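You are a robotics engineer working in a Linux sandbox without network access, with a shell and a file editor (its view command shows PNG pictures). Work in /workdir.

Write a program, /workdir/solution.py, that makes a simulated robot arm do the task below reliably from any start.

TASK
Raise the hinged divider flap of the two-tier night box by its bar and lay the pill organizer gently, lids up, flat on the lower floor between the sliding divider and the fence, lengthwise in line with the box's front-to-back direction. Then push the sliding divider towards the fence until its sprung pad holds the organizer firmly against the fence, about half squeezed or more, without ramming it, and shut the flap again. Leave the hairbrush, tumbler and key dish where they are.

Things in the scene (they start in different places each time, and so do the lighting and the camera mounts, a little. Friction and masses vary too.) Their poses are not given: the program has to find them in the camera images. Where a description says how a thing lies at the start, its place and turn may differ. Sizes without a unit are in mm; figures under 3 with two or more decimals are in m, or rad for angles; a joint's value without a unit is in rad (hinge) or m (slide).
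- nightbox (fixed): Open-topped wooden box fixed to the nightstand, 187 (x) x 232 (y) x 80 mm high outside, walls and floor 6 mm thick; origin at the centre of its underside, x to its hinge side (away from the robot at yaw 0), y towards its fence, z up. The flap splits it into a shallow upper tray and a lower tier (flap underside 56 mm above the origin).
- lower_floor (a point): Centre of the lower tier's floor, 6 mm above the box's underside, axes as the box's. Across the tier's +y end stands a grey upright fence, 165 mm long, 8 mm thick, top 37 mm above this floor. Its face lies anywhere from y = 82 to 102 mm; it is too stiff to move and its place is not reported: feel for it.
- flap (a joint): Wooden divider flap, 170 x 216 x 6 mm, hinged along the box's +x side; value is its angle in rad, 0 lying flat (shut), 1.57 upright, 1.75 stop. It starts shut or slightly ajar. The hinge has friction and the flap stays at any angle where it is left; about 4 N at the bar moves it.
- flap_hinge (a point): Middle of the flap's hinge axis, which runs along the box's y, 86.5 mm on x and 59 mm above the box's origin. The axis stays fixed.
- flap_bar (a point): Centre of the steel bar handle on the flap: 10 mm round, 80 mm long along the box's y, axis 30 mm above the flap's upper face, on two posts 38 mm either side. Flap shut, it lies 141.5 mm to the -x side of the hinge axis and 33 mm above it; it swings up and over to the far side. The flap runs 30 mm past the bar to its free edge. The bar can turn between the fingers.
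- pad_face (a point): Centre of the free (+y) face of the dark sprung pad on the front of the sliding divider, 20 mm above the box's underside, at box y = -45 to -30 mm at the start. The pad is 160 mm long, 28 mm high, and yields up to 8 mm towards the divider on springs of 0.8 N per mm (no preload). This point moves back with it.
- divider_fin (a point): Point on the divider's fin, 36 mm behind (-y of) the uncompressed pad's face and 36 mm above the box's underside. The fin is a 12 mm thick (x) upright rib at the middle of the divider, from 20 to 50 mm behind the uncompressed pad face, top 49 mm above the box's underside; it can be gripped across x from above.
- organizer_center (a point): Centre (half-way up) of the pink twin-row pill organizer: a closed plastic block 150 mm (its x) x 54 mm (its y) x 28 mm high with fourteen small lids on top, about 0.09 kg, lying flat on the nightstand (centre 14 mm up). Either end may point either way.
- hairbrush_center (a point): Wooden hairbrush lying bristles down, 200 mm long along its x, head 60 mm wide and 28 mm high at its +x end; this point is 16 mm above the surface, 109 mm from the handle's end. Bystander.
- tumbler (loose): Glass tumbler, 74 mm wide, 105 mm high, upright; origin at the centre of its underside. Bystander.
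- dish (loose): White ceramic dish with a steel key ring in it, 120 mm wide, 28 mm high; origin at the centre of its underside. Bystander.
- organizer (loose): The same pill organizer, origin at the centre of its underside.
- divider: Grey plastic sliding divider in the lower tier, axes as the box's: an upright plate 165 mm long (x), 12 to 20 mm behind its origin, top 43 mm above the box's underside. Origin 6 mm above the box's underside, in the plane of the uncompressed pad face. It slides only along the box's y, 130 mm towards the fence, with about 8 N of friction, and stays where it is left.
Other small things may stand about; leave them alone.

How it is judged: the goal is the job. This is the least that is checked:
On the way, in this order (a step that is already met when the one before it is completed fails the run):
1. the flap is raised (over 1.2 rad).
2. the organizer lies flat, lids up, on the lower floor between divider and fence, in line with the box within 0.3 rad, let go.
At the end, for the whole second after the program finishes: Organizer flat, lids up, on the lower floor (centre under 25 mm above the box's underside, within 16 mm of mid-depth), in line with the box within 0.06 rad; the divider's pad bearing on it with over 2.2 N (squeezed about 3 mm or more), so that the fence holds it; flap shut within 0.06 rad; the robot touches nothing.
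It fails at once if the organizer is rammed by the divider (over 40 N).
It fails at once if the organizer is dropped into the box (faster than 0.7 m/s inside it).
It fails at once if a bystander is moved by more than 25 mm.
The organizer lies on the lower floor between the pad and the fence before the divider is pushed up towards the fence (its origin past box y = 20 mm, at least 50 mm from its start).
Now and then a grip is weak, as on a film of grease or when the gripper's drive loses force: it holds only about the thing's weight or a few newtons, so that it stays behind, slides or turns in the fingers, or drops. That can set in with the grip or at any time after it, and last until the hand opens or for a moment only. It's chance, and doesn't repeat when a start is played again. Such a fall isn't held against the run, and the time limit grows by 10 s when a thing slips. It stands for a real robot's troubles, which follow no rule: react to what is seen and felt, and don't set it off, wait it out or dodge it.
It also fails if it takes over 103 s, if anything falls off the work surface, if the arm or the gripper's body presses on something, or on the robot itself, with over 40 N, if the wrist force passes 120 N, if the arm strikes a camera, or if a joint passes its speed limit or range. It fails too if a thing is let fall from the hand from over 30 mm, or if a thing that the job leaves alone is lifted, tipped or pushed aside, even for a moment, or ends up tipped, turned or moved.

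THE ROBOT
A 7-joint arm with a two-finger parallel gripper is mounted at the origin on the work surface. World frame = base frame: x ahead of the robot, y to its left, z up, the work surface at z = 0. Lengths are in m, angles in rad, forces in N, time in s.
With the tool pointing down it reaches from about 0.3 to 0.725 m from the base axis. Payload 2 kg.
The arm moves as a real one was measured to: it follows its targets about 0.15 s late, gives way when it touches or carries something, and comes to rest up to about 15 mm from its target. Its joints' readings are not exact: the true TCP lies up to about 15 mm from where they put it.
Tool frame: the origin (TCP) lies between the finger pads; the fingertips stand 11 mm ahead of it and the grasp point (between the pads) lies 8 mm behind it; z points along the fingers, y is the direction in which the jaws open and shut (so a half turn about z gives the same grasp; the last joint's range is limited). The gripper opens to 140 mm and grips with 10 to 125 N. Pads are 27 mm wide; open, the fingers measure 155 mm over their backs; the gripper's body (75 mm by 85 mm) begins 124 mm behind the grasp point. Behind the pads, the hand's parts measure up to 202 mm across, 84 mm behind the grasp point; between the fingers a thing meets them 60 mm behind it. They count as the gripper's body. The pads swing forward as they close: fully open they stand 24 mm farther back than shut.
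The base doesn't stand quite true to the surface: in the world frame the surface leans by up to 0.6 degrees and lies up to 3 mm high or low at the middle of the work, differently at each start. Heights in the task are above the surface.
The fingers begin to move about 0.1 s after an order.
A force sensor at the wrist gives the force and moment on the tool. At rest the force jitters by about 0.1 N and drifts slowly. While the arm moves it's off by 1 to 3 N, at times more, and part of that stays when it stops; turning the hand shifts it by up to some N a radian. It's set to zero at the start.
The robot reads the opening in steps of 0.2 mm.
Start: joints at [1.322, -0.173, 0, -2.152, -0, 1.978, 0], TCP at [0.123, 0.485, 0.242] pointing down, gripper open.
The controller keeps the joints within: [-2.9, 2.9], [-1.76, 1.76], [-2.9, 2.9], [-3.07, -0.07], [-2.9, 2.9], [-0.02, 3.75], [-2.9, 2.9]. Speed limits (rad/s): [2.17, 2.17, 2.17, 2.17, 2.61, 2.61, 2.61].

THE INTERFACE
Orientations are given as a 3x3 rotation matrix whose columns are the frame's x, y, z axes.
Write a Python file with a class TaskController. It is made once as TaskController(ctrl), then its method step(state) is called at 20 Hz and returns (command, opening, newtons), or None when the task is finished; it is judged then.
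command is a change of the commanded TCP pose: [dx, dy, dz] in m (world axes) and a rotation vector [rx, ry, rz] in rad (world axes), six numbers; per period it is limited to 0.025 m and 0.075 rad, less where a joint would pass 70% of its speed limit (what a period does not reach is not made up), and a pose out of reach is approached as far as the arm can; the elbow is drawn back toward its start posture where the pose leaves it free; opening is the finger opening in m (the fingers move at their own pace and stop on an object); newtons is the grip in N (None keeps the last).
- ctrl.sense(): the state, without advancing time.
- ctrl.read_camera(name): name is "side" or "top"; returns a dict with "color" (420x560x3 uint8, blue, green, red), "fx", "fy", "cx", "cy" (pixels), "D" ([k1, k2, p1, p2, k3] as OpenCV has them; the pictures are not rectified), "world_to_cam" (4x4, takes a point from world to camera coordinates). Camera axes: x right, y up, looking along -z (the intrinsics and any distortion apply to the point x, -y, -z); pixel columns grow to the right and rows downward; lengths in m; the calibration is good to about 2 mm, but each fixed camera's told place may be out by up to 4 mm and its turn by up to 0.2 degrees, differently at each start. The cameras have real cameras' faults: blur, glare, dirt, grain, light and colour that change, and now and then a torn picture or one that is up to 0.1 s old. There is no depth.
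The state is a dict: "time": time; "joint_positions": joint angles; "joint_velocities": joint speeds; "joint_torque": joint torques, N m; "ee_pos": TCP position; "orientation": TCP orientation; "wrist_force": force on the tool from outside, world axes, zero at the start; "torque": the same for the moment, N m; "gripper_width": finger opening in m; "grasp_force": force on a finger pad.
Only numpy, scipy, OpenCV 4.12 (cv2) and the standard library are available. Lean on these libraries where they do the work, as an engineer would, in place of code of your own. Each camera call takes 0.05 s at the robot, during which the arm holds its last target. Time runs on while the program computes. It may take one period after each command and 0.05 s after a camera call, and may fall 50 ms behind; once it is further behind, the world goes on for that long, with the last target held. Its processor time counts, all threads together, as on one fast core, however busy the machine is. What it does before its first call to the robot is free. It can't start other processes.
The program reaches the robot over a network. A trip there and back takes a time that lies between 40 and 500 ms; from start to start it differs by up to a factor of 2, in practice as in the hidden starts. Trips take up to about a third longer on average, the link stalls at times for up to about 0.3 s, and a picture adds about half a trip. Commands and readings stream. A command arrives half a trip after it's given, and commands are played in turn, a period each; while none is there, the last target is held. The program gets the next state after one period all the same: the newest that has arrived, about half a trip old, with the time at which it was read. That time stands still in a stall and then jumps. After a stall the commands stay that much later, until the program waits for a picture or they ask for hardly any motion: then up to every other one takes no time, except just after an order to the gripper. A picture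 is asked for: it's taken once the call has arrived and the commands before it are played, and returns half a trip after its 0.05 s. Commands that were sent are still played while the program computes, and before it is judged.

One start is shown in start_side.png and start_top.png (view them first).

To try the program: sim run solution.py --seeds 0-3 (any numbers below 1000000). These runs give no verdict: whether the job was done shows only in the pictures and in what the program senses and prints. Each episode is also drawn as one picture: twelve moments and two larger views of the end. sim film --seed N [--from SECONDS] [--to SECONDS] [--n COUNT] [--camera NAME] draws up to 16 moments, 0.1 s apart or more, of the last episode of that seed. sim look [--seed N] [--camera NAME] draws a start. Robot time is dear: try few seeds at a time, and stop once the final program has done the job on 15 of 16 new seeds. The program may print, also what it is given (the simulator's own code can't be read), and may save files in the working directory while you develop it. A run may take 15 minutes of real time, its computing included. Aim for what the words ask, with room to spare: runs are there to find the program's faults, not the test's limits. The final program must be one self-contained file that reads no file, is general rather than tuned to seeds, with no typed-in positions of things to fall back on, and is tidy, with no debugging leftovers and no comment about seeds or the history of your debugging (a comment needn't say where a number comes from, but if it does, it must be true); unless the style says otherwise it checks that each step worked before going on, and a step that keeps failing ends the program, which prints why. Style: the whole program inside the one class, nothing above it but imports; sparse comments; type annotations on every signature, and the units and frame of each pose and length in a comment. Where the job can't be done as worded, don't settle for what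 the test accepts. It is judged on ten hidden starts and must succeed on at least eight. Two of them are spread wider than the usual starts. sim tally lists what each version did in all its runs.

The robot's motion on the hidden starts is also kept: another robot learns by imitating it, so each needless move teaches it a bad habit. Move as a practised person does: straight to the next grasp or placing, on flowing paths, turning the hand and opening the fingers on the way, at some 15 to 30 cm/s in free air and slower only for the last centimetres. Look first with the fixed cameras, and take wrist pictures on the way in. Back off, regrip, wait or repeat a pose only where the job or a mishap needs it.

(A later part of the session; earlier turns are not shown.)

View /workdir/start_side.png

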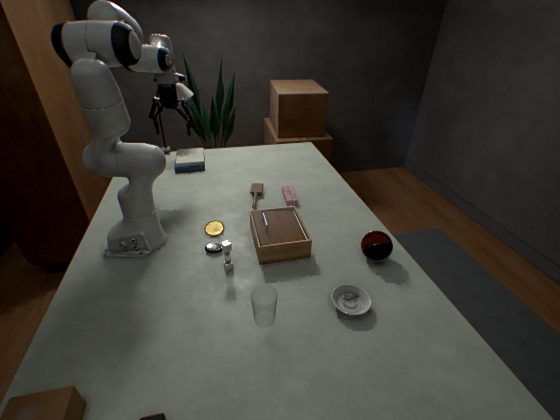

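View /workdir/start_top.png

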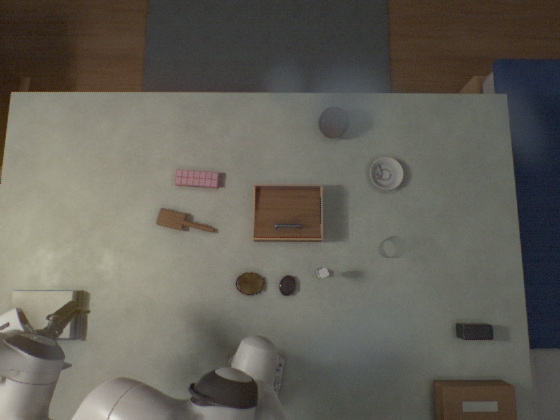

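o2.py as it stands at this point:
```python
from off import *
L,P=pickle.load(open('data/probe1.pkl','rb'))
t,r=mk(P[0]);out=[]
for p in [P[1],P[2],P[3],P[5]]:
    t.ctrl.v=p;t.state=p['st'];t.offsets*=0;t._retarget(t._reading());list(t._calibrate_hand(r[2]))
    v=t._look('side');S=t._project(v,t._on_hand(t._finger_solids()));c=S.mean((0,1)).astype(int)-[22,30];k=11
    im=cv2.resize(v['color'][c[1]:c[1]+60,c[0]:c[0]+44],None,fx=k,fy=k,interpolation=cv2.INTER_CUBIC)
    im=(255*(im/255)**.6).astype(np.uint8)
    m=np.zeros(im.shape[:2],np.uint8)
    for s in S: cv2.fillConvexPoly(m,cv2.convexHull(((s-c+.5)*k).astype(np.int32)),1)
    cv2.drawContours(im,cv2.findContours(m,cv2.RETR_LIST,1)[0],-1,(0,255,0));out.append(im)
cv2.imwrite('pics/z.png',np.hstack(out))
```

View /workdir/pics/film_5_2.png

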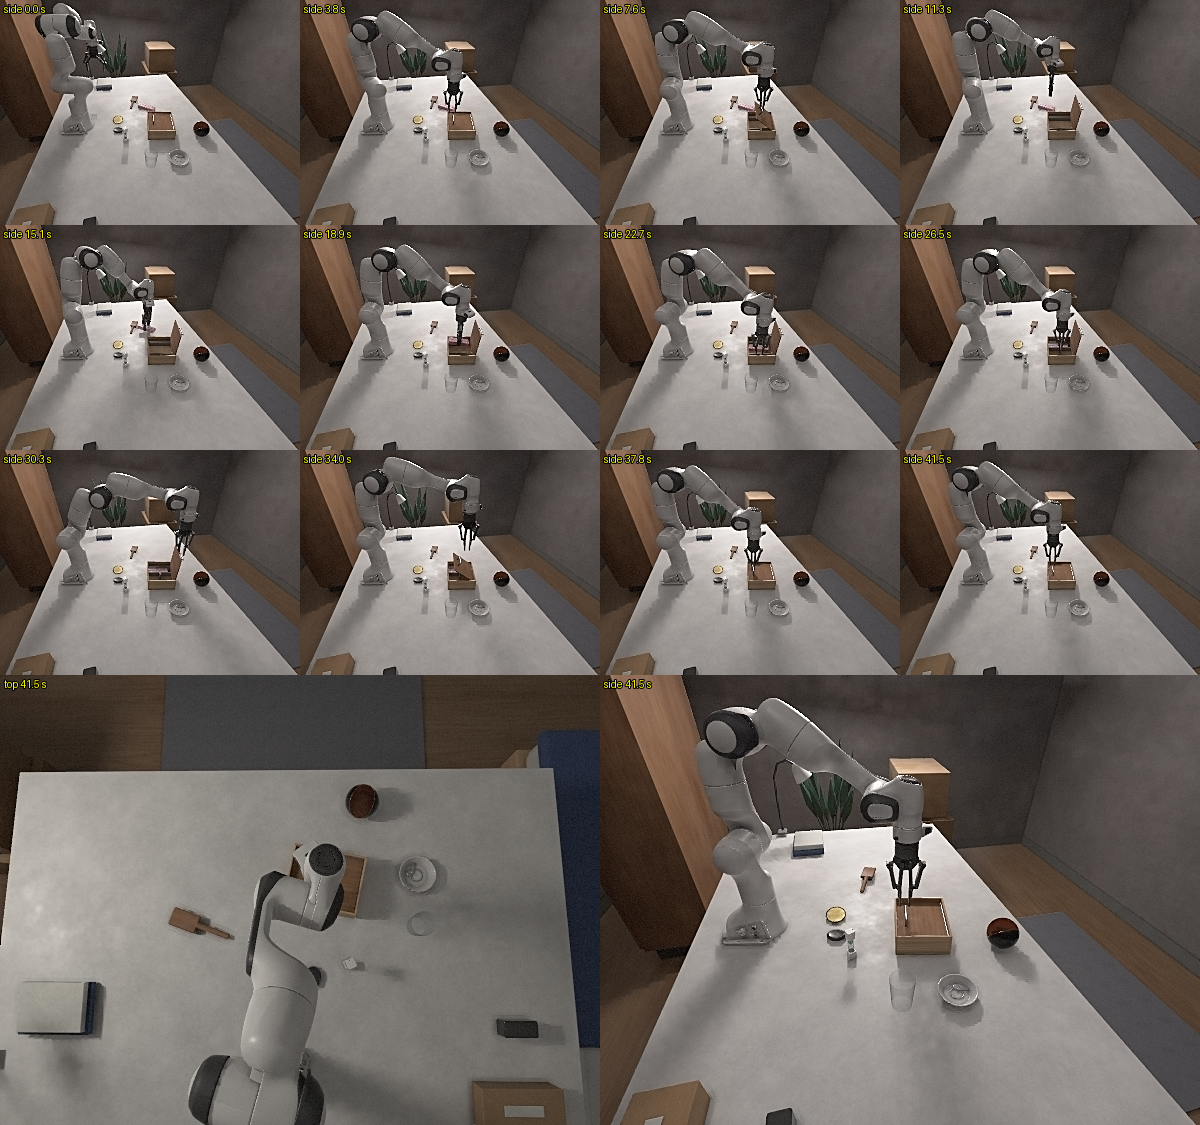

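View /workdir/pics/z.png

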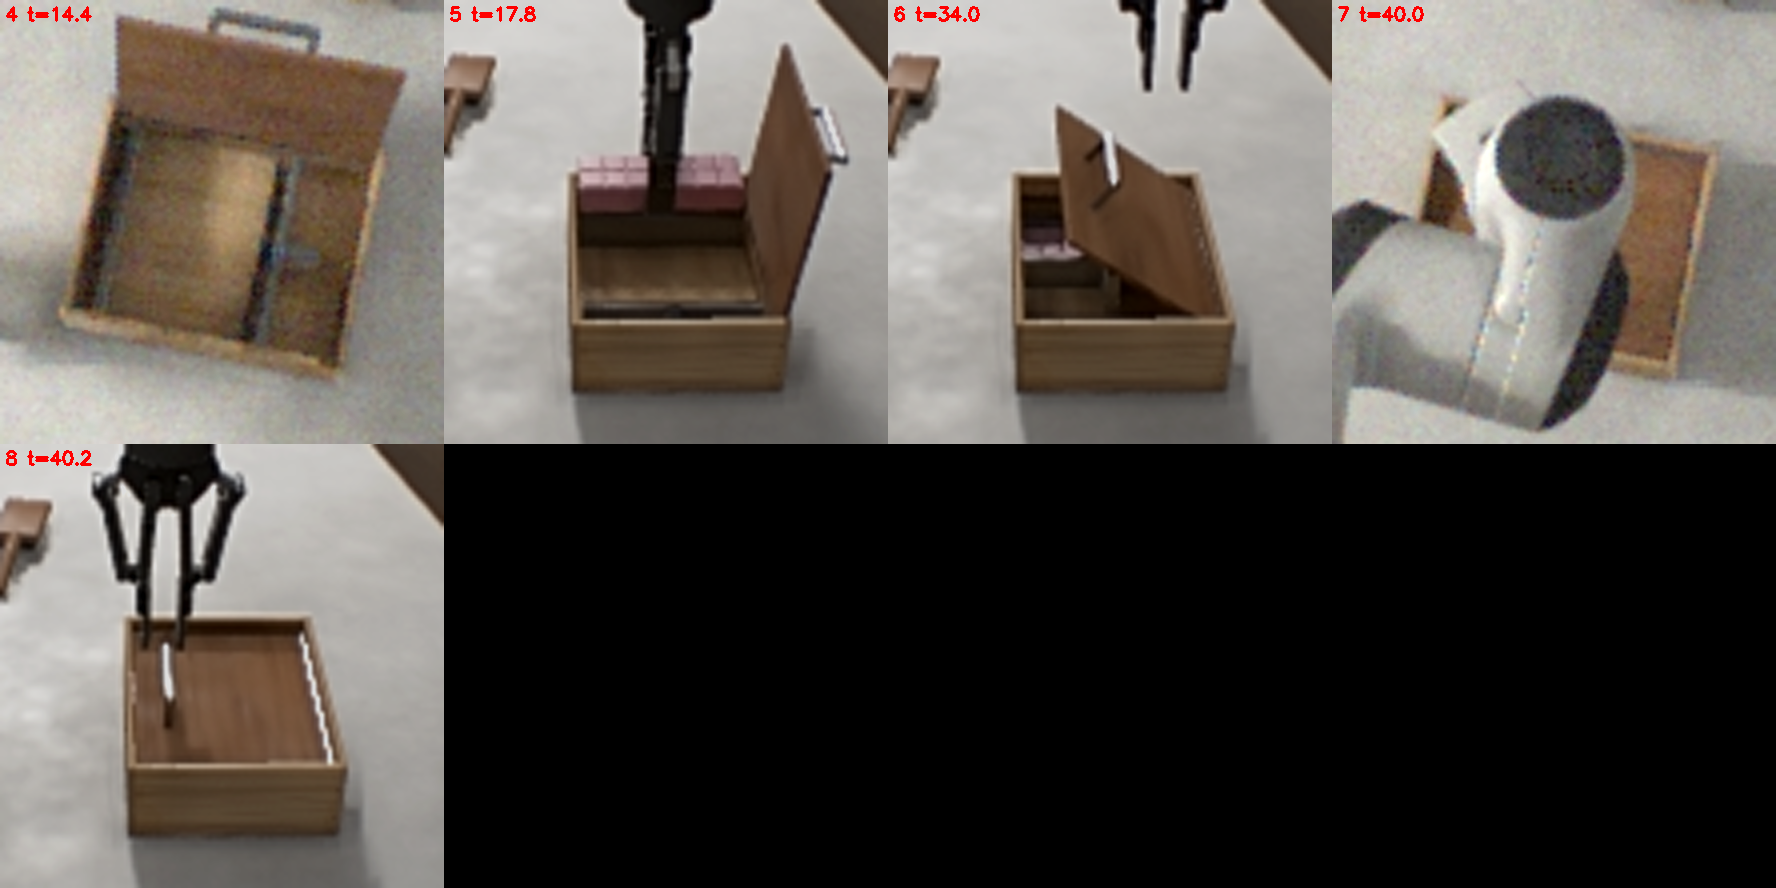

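```bash
cd /workdir; cp data/s2.pkl data/first.pkl; cp solution.py sol1.py; cat > ident.py <<'E'
import pickle,numpy as np
from sol1 import TaskController as T
from scipy import optimize
np.set_printoptions(precision=3,suppress=True,linewidth=200)
def prep(L,sent,cuts,ok):
    t=T(None);tm=np.array([l['time'] for l in L]);k=np.arange(len(L));clk=np.zeros(len(L))
    for a,b in zip(cuts,cuts[1:]+[len(L)]):
        if b-a>3: clk[a:b]=np.percentile((tm-k*.05)[a+1:b],70)+k[a:b]*.05
    X=[];J=[];Jf=[]
    for l in L:
        t.state=l;X.append(t._reading());J.append(t._jacobian(l['ee_pos'])[:,:7]);Jf.append(t._jacobian(l['ee_pos']-.233*l['orientation'][:,2])[:,:7])
    return dict(tm=tm,clk=clk,sent=np.array(sent),X=np.array(X),J=np.array(J),Jf=np.array(Jf),q=np.array([l['joint_positions'] for l in L]),v=np.array([l['joint_velocities'] for l in L]),ok=np.array(ok))
L,P=pickle.load(open('data/probe1.pkl','rb'))
cuts=[0]+[i for i in range(1,len(L)) if L[i]['tag']!=L[i-1]['tag'] and L[i]['tag'] in('b','x','z','up')]
A=prep(L,[np.r_[l['cmd'],-.0032,.0008,l['yaw']] for l in L],cuts,[l['tag']!='o' and not 14.9<l['time']<17.8 for l in L])
L,P,box,sh=pickle.load(open('data/first.pkl','rb'));L=L[:-1]
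t=T(None);sl=np.zeros(7);S=[];last=L[0]['target'];kc=P[2]['k']
for i,l in enumerate(L):
    t.state=l;J=t._jacobian(l['ee_pos'])
    if i==kc or (i and 'descend' in L[i-1]['tag'] and 'descend' not in l['tag']):last=l['target']
    sl=np.clip(sl+np.clip(2*np.linalg.pinv(J[:,:7])@(l['target']-last)/t.STICTION,-.5,.5),-1,1);last=l['target']
    S.append(l['target']-J@P[-1]['offsets']*(i>=kc)+l['trim']+J[:,:7]@(t.STICTION*sl))
bad=[(6,9.2),(12.9,14.9),(18.7,19.4),(21.6,27.1),(29.5,33.5),(36.2,50)]
B=prep(L,S,sorted({p['k'] for p in P[:-2]}),[not any(a<l['time']<b for a,b in bad) for l in L])
W=np.array([1,1,1,.25,.25,.1])
def sg(d):
    s=np.zeros(7);o=[s]
    for dq in np.diff(d['q'],axis=0): s=np.clip(s+dq/.0005,-1,1);o.append(s)
    return np.array(o)
for d in(A,B):
    d['s']=sg(d);tu,iu=np.unique(d['tm'],return_index=True);a=np.gradient(d['v'][iu],tu,axis=0);d['a']=a[np.searchsorted(tu,d['tm'])]
    d['ok']&=np.linalg.norm(d['v'],axis=1)>.03
def err(d,lag): return np.column_stack([np.interp(d['tm']-lag,d['clk'],c) for c in d['sent'].T])-d['X']
def diag(p,d): return np.einsum('nij,nj->ni',d['J'],d['s']*p[1:8]+d['v']*p[8:15]+d['a']*p[15:22])
def hyb(p,d):
    Jf=d['Jf'];f=lambda x:np.einsum('nki,k,nkj->nij',Jf,np.repeat(x,3),Jf)
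    K=f(p[22:24])+np.diag([40,30,50,25,35,25,10]);tau=d['s']*p[1:8]+d['v']*p[8:15]+d['a']*p[15:22]+np.einsum('nij,nj->ni',f(p[24:26]),d['v'])+np.einsum('nij,nj->ni',f([p[26],0]),d['a'])
    return np.einsum('nij,nj->ni',d['J'],np.linalg.solve(K,tau[...,None])[...,0])
if __name__=='__main__':
  for m,p in((diag,np.r_[.12,[.005]*7,[.15]*7,[0]*7]),(hyb,np.r_[.12,[.5]*7,4,6,5,5,3,2,1,[0]*7,750,15,37,2,3])):
    res=lambda p:np.vstack([((err(d,p[0])-m(p,d))*W)[d['ok']] for d in(A,B)])*1e3
    r=optimize.least_squares(lambda p:res(p).ravel(),p,loss='soft_l1',x_scale='jac');print(r.cost,r.x[0],r.x[1:22].reshape(3,7),r.x[22:],np.percentile(abs(res(r.x)),[50,90],axis=0),sep='\n')
E
python3 ident.py
```

```text
7031.8657235681685
0.3774725065064118
[[ 0.001  0.001  0.001 -0.001  0.009  0.012  0.007]
 [-0.087  0.027 -0.078  0.02  -0.02   0.039  0.034]
 [ 0.004  0.004  0.004  0.002  0.002  0.003 -0.001]]
[]
[[ 2.447  1.389  1.068  1.065  1.61   1.002]
 [ 9.632 11.211  6.223  4.124  4.205  5.972]]
5662.39488113448
0.37408743311440035
[[  0.097   0.256   0.187   0.649   0.574   0.738   0.364]
 [-19.529   7.997 -16.768   4.747   0.504   1.103   1.036]
 [ -0.067   0.663   1.25   -0.412  -0.005  -0.028  -0.048]]
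[858.409  33.756 -30.81    1.964   3.375]
[[1.82  1.347 1.467 0.943 1.291 0.553]
 [6.48  8.019 7.329 3.319 3.29  2.676]]
```

```bash
cd /workdir; cat > id2.py <<'E'
from ident import *
from scipy import ndimage
lags=np.arange(0,.6,.005)
for m,p in((diag,np.r_[.12,[.005]*7,[.15]*7,[0]*7]),(hyb,np.r_[.12,[.5]*7,4,6,5,5,3,2,1,[0]*7,750,15,37,2,3])):
  for it in range(8):
    for d in(A,B):
        M=m(p,d);c=np.array([np.linalg.norm((err(d,l)-M)*W,axis=1)*d['ok'] for l in lags]);d['lag']=lags[ndimage.uniform_filter1d(c,9,axis=1).argmin(0)]
    res=lambda p:np.vstack([((err(d,d['lag'])-m(p,d))*W)[d['ok']] for d in(A,B)])*1e3
    r=optimize.least_squares(lambda p:res(p).ravel(),p,loss='soft_l1',x_scale='jac',max_nfev=15);p=r.x
  print(r.cost,r.x[1:22].reshape(3,7),r.x[22:],np.percentile(abs(res(r.x)),[50,90],axis=0),sep='\n')
for d in(A,B):print(' '.join('%.1f:%.2f'%x for x in zip(d['tm'][d['ok']][::6],d['lag'][d['ok']][::6])))
print(np.round((B['tm']-B['clk'])[:120],2))
E
python3 id2.py
```

```text
4337.031733145346
[[0.    0.001 0.    0.001 0.008 0.009 0.009]
 [0.098 0.151 0.122 0.15  0.147 0.181 0.154]
 [0.008 0.012 0.007 0.01  0.004 0.011 0.007]]
[]
[[1.906 1.004 0.846 1.296 1.623 0.702]
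 [7.162 3.689 3.642 4.358 4.656 1.793]]
2427.2055546038573
[[-0.542  0.338  0.031  0.57   0.436  0.55   0.267]
 [ 8.455  8.52   6.494  6.195  4.138  2.324  1.217]
 [ 0.809  0.838  0.264 -0.048 -0.001  0.041  0.002]]
[707.241  13.305  22.769   1.259   3.342]
[[1.186 0.539 0.934 0.656 1.265 0.365]
 [3.843 2.513 2.358 2.704 3.103 1.31 ]]
0.8:0.26 1.1:0.24 1.4:0.23 1.7:0.23 2.0:0.24 2.3:0.25 2.6:0.25 2.9:0.03 3.2:0.00 4.1:0.22 4.4:0.24 4.7:0.24 5.0:0.34 5.3:0.35 5.6:0.35 5.9:0.36 6.2:0.50 6.5:0.58 7.5:0.38 7.8:0.36 8.1:0.33 8.4:0.29 8.7:0.25 9.0:0.20 9.3:0.27 9.6:0.27 9.9:0.33 10.2:0.34 10.5:0.34 10.8:0.33 11.1:0.14 11.4:0.33 11.7:0.33 12.0:0.33 12.3:0.33 13.7:0.24 14.0:0.24 14.3:0.26 14.6:0.27 17.8:0.26
1.0:0.24 1.3:0.24 1.6:0.23 1.9:0.22 2.2:0.22 2.5:0.24 2.8:0.24 3.1:0.24 3.4:0.24 3.7:0.24 4.0:0.21 4.7:0.31 5.2:0.34 5.5:0.34 5.8:0.43 9.3:0.35 9.6:0.35 9.9:0.34 10.2:0.33 10.5:0.33 10.8:0.34 11.1:0.33 11.4:0.33 11.7:0.33 12.0:0.33 12.3:0.32 12.6:0.34 12.9:0.40 15.2:0.26 15.5:0.24 15.8:0.24 16.1:0.24 16.4:0.24 16.7:0.25 17.0:0.31 17.4:0.57 18.2:0.18 18.5:0.22 19.6:0.59 19.9:0.41 20.2:0.40 20.5:0.40 20.8:0.39 21.1:0.38 21.4:0.39 27.2:0.55 27.7:0.42 28.0:0.41 28.3:0.41 28.6:0.38 28.9:0.36 29.2:0.36 33.5:0.31 34.4:0.21 34.7:0.24 35.0:0.27 35.3:0.30 35.6:0.40 35.9:0.50
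[-0.68 -0.02  0.    0.    0.    0.   -0.    0.   -0.01  0.   -0.01 -0.01  0.   -0.01 -0.    0.    0.    0.   -0.02 -0.    0.    0.    0.   -0.01 -0.01  0.    0.    0.   -0.    0.   -0.02 -0.02  0.
 -0.    0.   -0.01 -0.01  0.   -0.   -0.02 -0.01 -0.01  0.    0.    0.    0.   -0.    0.   -0.01  0.    0.   -0.    0.   -0.02 -0.01  0.   -0.    0.   -0.02  0.    0.   -0.   -0.02 -0.    0.   -0.01
 -0.01 -0.41  0.    0.    0.    0.    0.   -0.01 -0.06 -0.11 -0.16 -0.01  0.    0.    0.   -0.01  0.    0.   -0.01  0.    0.   -0.02  0.   -0.02  0.   -0.02  0.   -0.02  0.   -0.01 -0.01 -0.01  0.
  0.    0.    0.   -0.01  0.    0.   -0.01  0.    0.    0.   -0.01  0.   -0.01  0.   -0.01  0.   -0.01 -0.03 -0.01  0.    0.  ]
```

```bash
cd /workdir; cat > id2.py <<'E'
from ident import *
from scipy import ndimage
lags=np.arange(0.15,.5,.005)
m=lambda p,d:hyb(p,d)+p[27:33]
p0=p=np.r_[.12,[.5]*7,4,6,5,5,3,2,1,[0]*7,750,15,37,2,3,[0]*6]
sd=np.r_[1,[.05]*7,[.3]*7,[.05]*7,10,.5,1,.1,.3,[.001]*6]
for it in range(10):
    for d in(A,B):
        M=m(p,d);c=np.array([np.linalg.norm((err(d,l)-M)*W,axis=1)*d['ok'] for l in lags]);d['lag']=lags[ndimage.uniform_filter1d(c,5,axis=1).argmin(0)]
    res=lambda p:np.vstack([((err(d,d['lag'])-m(p,d))*W)[d['ok']] for d in(A,B)])*1e3
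    r=optimize.least_squares(lambda p:np.r_[res(p).ravel(),np.tile((p-p0)/sd/3,9)],p,loss='soft_l1',x_scale='jac',max_nfev=15);p=r.x
print(r.cost,r.x[1:22].reshape(3,7),r.x[22:],np.percentile(abs(res(r.x)),[50,90],axis=0),sep='\n')
np.set_printoptions(precision=1)
for d in(A,B):
    R=(err(d,d['lag'])-m(p,d))*1e3
    for i in np.where(d['ok'])[0][::7]: print('%.1f %.2f'%(d['tm'][i],d['lag'][i]),R[i],np.round(d['v'][i]*100).astype(int),'%.2f'%d['q'][i,2])
E
python3 id2.py
```

```text
2280.4366047660797
[[ 0.138  0.707  0.233  0.554  0.434  0.606  0.32 ]
 [ 4.335  7.714  4.844  6.268  3.993  2.286  1.199]
 [ 0.047  0.643  0.008  0.004 -0.041  0.052  0.007]]
[750.19   15.866  26.287   1.586   4.237  -0.001   0.001   0.001   0.001  -0.002  -0.001]
[[1.067 0.502 0.502 0.728 1.331 0.369]
 [3.083 2.057 1.786 2.713 2.68  1.412]]
0.8 0.28 [-0.1 -1.6  0.5  0.2 -0.1 14. ] [-6  0 -4 -3  0  0 -1] -0.00
1.1 0.25 [-0.8 -0.4 -0.4  2.3 -0.8  0.3] [-21 -25 -24 -29  -7   0 -42] -0.06
1.5 0.24 [-1.1 -0.8 -0.9  0.9 -1.3 -1.4] [-32 -21 -33 -25 -14   5 -59] -0.16
1.9 0.24 [-0.6 -1.3 -1.  -0.1 -4.  -1.8] [-35   0 -31  -5 -11  10 -63] -0.28
2.2 0.26 [  0.9   0.1   1.1 -10.8  -2.2  -0.5] [-29   9 -18   0   0  14 -50] -0.36
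2.6 0.26 [ 1.   1.5 -0.2  5.9  0.8  0.8] [-12  11   0   8   0   1 -15] -0.39
2.9 0.44 [-0.6  3.1 -0.6 14.6  9.4 -0.1] [-13   0  13   0   1   0  -1] -0.36
3.3 0.44 [ 1.4  0.1 -0.6  2.3  0.5  3.4] [-12   1  11   0   3   0  -3] -0.32
4.2 0.24 [-1.1  0.1 -1.8  5.2 -2.1  2.4] [-19   1   0   0   0   0 -17] -0.27
4.6 0.25 [  0.1  -0.2   0.8 -10.7 -11.9   3.1] [-33   0 -19 -10   0  10 -47] -0.29
4.9 0.28 [  0.4   0.1  -0.7 -11.1  -4.9  -2. ] [-35   8 -25  -1   0  13 -56] -0.38
5.3 0.36 [-0.4 -0.4  0.5 -1.2 -1.7 -3.3] [-40  20 -29   4   0  20 -66] -0.42
5.6 0.36 [ 1.7  0.1 -0.2 -1.6 -7.  -1. ] [-27  31  -2  21  15   6 -42] -0.48
6.0 0.38 [ 2.7 -0.2 -0.1 -1.6 -5.2  3. ] [-15   8  13   6   4   0  -6] -0.48
6.3 0.44 [ 1.9  0.3  0.3  1.9 -3.4  3.1] [-16   0  14   0   0   0   0] -0.42
7.4 0.50 [ 1.9  0.  -0.2  0.9 -2.1  3.8] [-3  0  4  0  1  0  0] -0.33
7.7 0.39 [ 0.1  0.3 -0.2  0.8 -1.6  3.8] [-10   4  10   4   2   0  -1] -0.29
8.1 0.36 [ 0.1  0.4 -0.1  1.4  0.3  3.8] [-9  4  9  4  1  0 -1] -0.26
8.4 0.31 [0.1 0.4 0.  2.1 2.5 3.8] [-8  4  8  4  1  0  0] -0.23
8.8 0.27 [-0.   0.5  0.2  2.8  4.7  3.8] [-7  4  7  4  1  0  0] -0.20
9.1 0.46 [-0.   0.5  0.3  3.   6.3  3.8] [-6  0  6  0  0  0  0] -0.18
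9.5 0.28 [-0.2  0.1  0.5  2.3  6.1 -0.1] [-4  0  7  0  0  0  0] -0.16
9.8 0.32 [-0.3  0.1  0.5  1.3  6.4 -7.2] [-3  0  4  0  0  0  0] -0.14
10.2 0.36 [ -0.6   0.1   0.4  -0.    7.  -14.1] [-3  0  5  0  0  0  0] -0.12
10.5 0.35 [ -0.7   0.1   0.5  -1.4   7.1 -21.4] [-2  0  5  0  0  0  0] -0.11
10.9 0.36 [ -0.9   0.1   0.5  -2.6   7.4 -28.8] [-2  0  4  0  0  0  0] -0.09
11.2 0.17 [ -0.9   0.4   0.5  -3.    7.5 -28.5] [-3  0  2  0  0  0  0] -0.08
11.6 0.35 [  1.2   0.4   0.8  -3.5   0.4 -24.5] [-3  6  1  2  0  0  0] -0.07
11.9 0.34 [ 1.1  0.7  0.8 -0.1 -5.5 -2.1] [-6 32  0 18  1 13  0] -0.07
12.3 0.37 [ 2.6  0.2  0.5  0.4 -5.9  3.2] [-3  6  2  6  0  0  0] -0.07
13.7 0.31 [ 1.7 -0.3  0.1 -2.8 -8.4  2.5] [-2  3  2  0  0  2  0] -0.05
14.0 0.31 [ 1.3 -0.3  0.  -3.7 -9.2  2.5] [-1  2  1  0  0  2  0] -0.05
14.4 0.32 [ 0.7 -0.3 -0.  -4.4 -9.6  2.5] [-1  2  1  0  0  2  0] -0.04
14.7 0.34 [  0.1  -0.2   0.1  -5.  -10.1   2.4] [-1  2  1  0  0  2  0] -0.04
18.0 0.25 [-0.8 -1.2  0.2 -7.1 -1.6  2.6] [  0 -32   0  18   0 -44   0] -0.02
1.0 0.25 [ 1.6 -2.4 -0.3  4.1 -1.1 14.1] [-4  0 -1 -1  0  0  0] -0.00
1.4 0.24 [-0.7 -0.1 -1.7 -0.7  0.7  0.5] [-26 -54 -29 -58 -11   0 -48] -0.06
1.7 0.23 [ 1.1  0.4 -3.   2.  -0.2  0.9] [-33 -56 -30 -51 -22   0 -52] -0.16
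2.1 0.23 [ 2.5  1.3 -2.6  8.3 -6.4 -0.9] [-46 -32 -33 -27 -26   0 -62] -0.27
2.4 0.25 [ 0.2 -0.  -2.4 -3.8 -1.5 -2. ] [-46   0 -34  -1 -20  10 -66] -0.39
2.8 0.25 [-0.2 -1.4 -0.1 -3.8 -2.5 -1.2] [-35  29 -36  21  -5  29 -69] -0.51
3.1 0.24 [ 0.4 -0.6 -0.6  7.2 -5.  -1.6] [-19  57 -27  33   8  20 -59] -0.62
3.5 0.25 [ -0.3  -0.2   0.   -3.  -11.1  -0. ] [-20  69 -19  44  55  12 -75] -0.70
3.8 0.26 [ 0.2  0.2 -0.1 -0.2 -3.   2.3] [-23  38  17  24  17   0 -18] -0.72
4.7 0.19 [-4.8  2.7  0.8 13.5 -1.4  3.6] [-13   0  11   0   0   0  -1] -0.60
5.1 0.34 [ 2.4  0.2 -0.6 -0.4 -7.4  3.6] [-12   3  10  -7   7  11  -5] -0.55
5.4 0.36 [ 1.3  0.1  0.7  0.4 -5.5  2.8] [-19  13  18  -7   8  21  -7] -0.50
5.8 0.49 [ 0.5  1.3  0.6  3.2 -4.7  2.8] [-16   0  15   0   0   5  -1] -0.43
9.3 0.34 [ -0.2  -0.6  -0.2  -3.5   4.9 -10.3] [-5  0  4  5  0  0  0] -0.10
9.6 0.35 [ -5.4  -1.3   0.  -13.    2.1 -22.4] [ -4   0   0  52   0 -48   0] -0.09
10.0 0.32 [ -2.6  -1.   -0.1 -26.1  -4.9 -17. ] [ 28 -22   0 -32  -4   1 125] -0.08
10.4 0.33 [-2.2 -1.6 -1.2 -4.1  1.  -8.9] [ 31 -49   0 -71  -8  17 155] -0.08
10.7 0.33 [-1.7 -1.2 -1.1 -1.5  5.2 -1.6] [ 24 -41  10 -76  -2  39 157] -0.07
11.1 0.33 [-2.9 -0.7  0.3  0.9  7.4 -2.4] [ 17 -18  15 -71  -2  57 152] -0.02
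11.4 0.33 [-2.4 -0.2  0.8  3.5  5.3 -2.8] [ 18  -5  16 -49  -4  48 157] 0.03
11.8 0.34 [-0.  -2.5 -0.3 -0.6  5.4 -6.7] [  0  16  -2 -22  -3  41  25] 0.06
12.1 0.33 [-0.7 -2.7 -0.3 -1.5  1.7 -2.7] [ 0 32 -2 -1 -5 32  0] 0.05
12.5 0.34 [ 4.  -1.1  0.4 -0.7  3.5 12.6] [ 0 10  0  0  0 10  0] 0.05
12.8 0.47 [ 2.3 -1.4 -5.1 -1.5  1.6 -1.7] [ 0  1  0  3  3  7 -2] 0.05
15.2 0.25 [-0.9  0.3  0.1  9.9  4.4  2.4] [  0 -45   0  10   3 -54  -3] 0.05
15.5 0.25 [-3.2 -1.3 -0.2  9.   3.6 -2.4] [ -9 -17 -21   0   0 -22 -54] 0.03
15.9 0.25 [  6.5   1.   -2.6   4.6 -17.   -6. ] [-27   0 -20  -1   0   0 -96] -0.06
16.2 0.25 [ 1.3 -0.3  0.4  2.9  4.  -6. ] [-28  10 -16   3   0  13 -97] -0.12
16.6 0.25 [ 0.4 -0.2  0.5  2.   3.  -1.8] [-22  15  -1  17   8   0 -58] -0.16
16.8 0.31 [-0.3  1.3  0.9  7.7  7.2  5.6] [ 0  4  5  4  0  0 -1] -0.15
17.4 0.50 [ -2.1   1.    0.5   4.9  16.  -12.2] [-4  0  4  1  0  0  0] -0.13
18.3 0.20 [-3.8 -0.6 -0.3  0.9 26.8 -8.5] [-3  4  3  2  0  0  4] -0.11
18.6 0.23 [ 0.8 -1.8 -0.2 -4.8  2.6 -6.5] [-3 17  3  0  0  3  3] -0.10
19.7 0.50 [ -1.4  -3.2   0.2 -12.7   4.5  -1. ] [-2 -2  2  0  0  0  0] -0.07
20.1 0.40 [-3.8  0.2  1.1 -1.6  7.9 -5.8] [-16  -7   2   0  -7   0 -93] -0.06
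20.4 0.40 [-7.8  0.9  1.1 -3.6 18.6 -5.9] [ -20   -2    5    0    0    0 -138] -0.05
20.8 0.40 [-7.6  3.2  2.4  9.9 25.7 -3.6] [ -20   -1    5    0    0    0 -140] -0.04
21.1 0.39 [ 2.   1.1 -1.2  8.8  2.6  5.1] [ -18    0    4    4    0   -8 -129] -0.02
21.5 0.41 [ 1.6  2.2  0.7  2.7 -8.8  1.7] [  0  25   4   0   0  10 -11] -0.00
27.6 0.42 [-4.1  0.7  0.7  3.7 19.  20.8] [ 0 -7  0  1  6 -1  0] 0.02
27.9 0.40 [-0.4 -1.2  0.5 -0.8 -5.1  4.5] [ -1 -37   0  25   6 -63  -3] 0.02
28.3 0.40 [-1.4  0.   0.2  0.4 -5.8  5. ] [ -1  -6  -1  47   4 -59  -4] 0.02
28.6 0.39 [-0.2 -0.4 -1.4  0.3  0.4  5. ] [ -1  12   0  52   2 -41  -3] 0.01
29.0 0.36 [ -1.1   0.5  -5.3 -10.2   4.3  -7.7] [  3  89   0 113   0 -30   0] 0.02
29.3 0.40 [ -1.1  -2.2   0.7 -19.8   4.9  -7.1] [ 1 25  0 17  0  0  0] 0.02
33.7 0.30 [ -1.1  -1.5   0.1 -14.7   2.1  11.6] [  1 -14   0  20   0 -26   0] -0.01
34.5 0.23 [  8.2  -0.2  -1.   -2.6 -30.2  12.1] [  0   0   0 -25   0   1   0] -0.01
34.9 0.28 [ 0.1  1.4  0.3  9.6 -8.3  4.4] [  0 -10   0 -36   0  30   0] -0.01
35.3 0.35 [ 1.4 -0.6  0.9  1.3 -4.6  6. ] [  0   0   0 -11   2  16   0] -0.01
35.6 0.40 [ 0.1 -0.6 -0.6 -3.9 -5.7 12.9] [0 0 0 0 5 4 0] -0.01
36.0 0.47 [ 0.4  0.  -1.  -2.7 -7.  17. ] [ 0 -2  0  0  2  0  0] -0.01
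```

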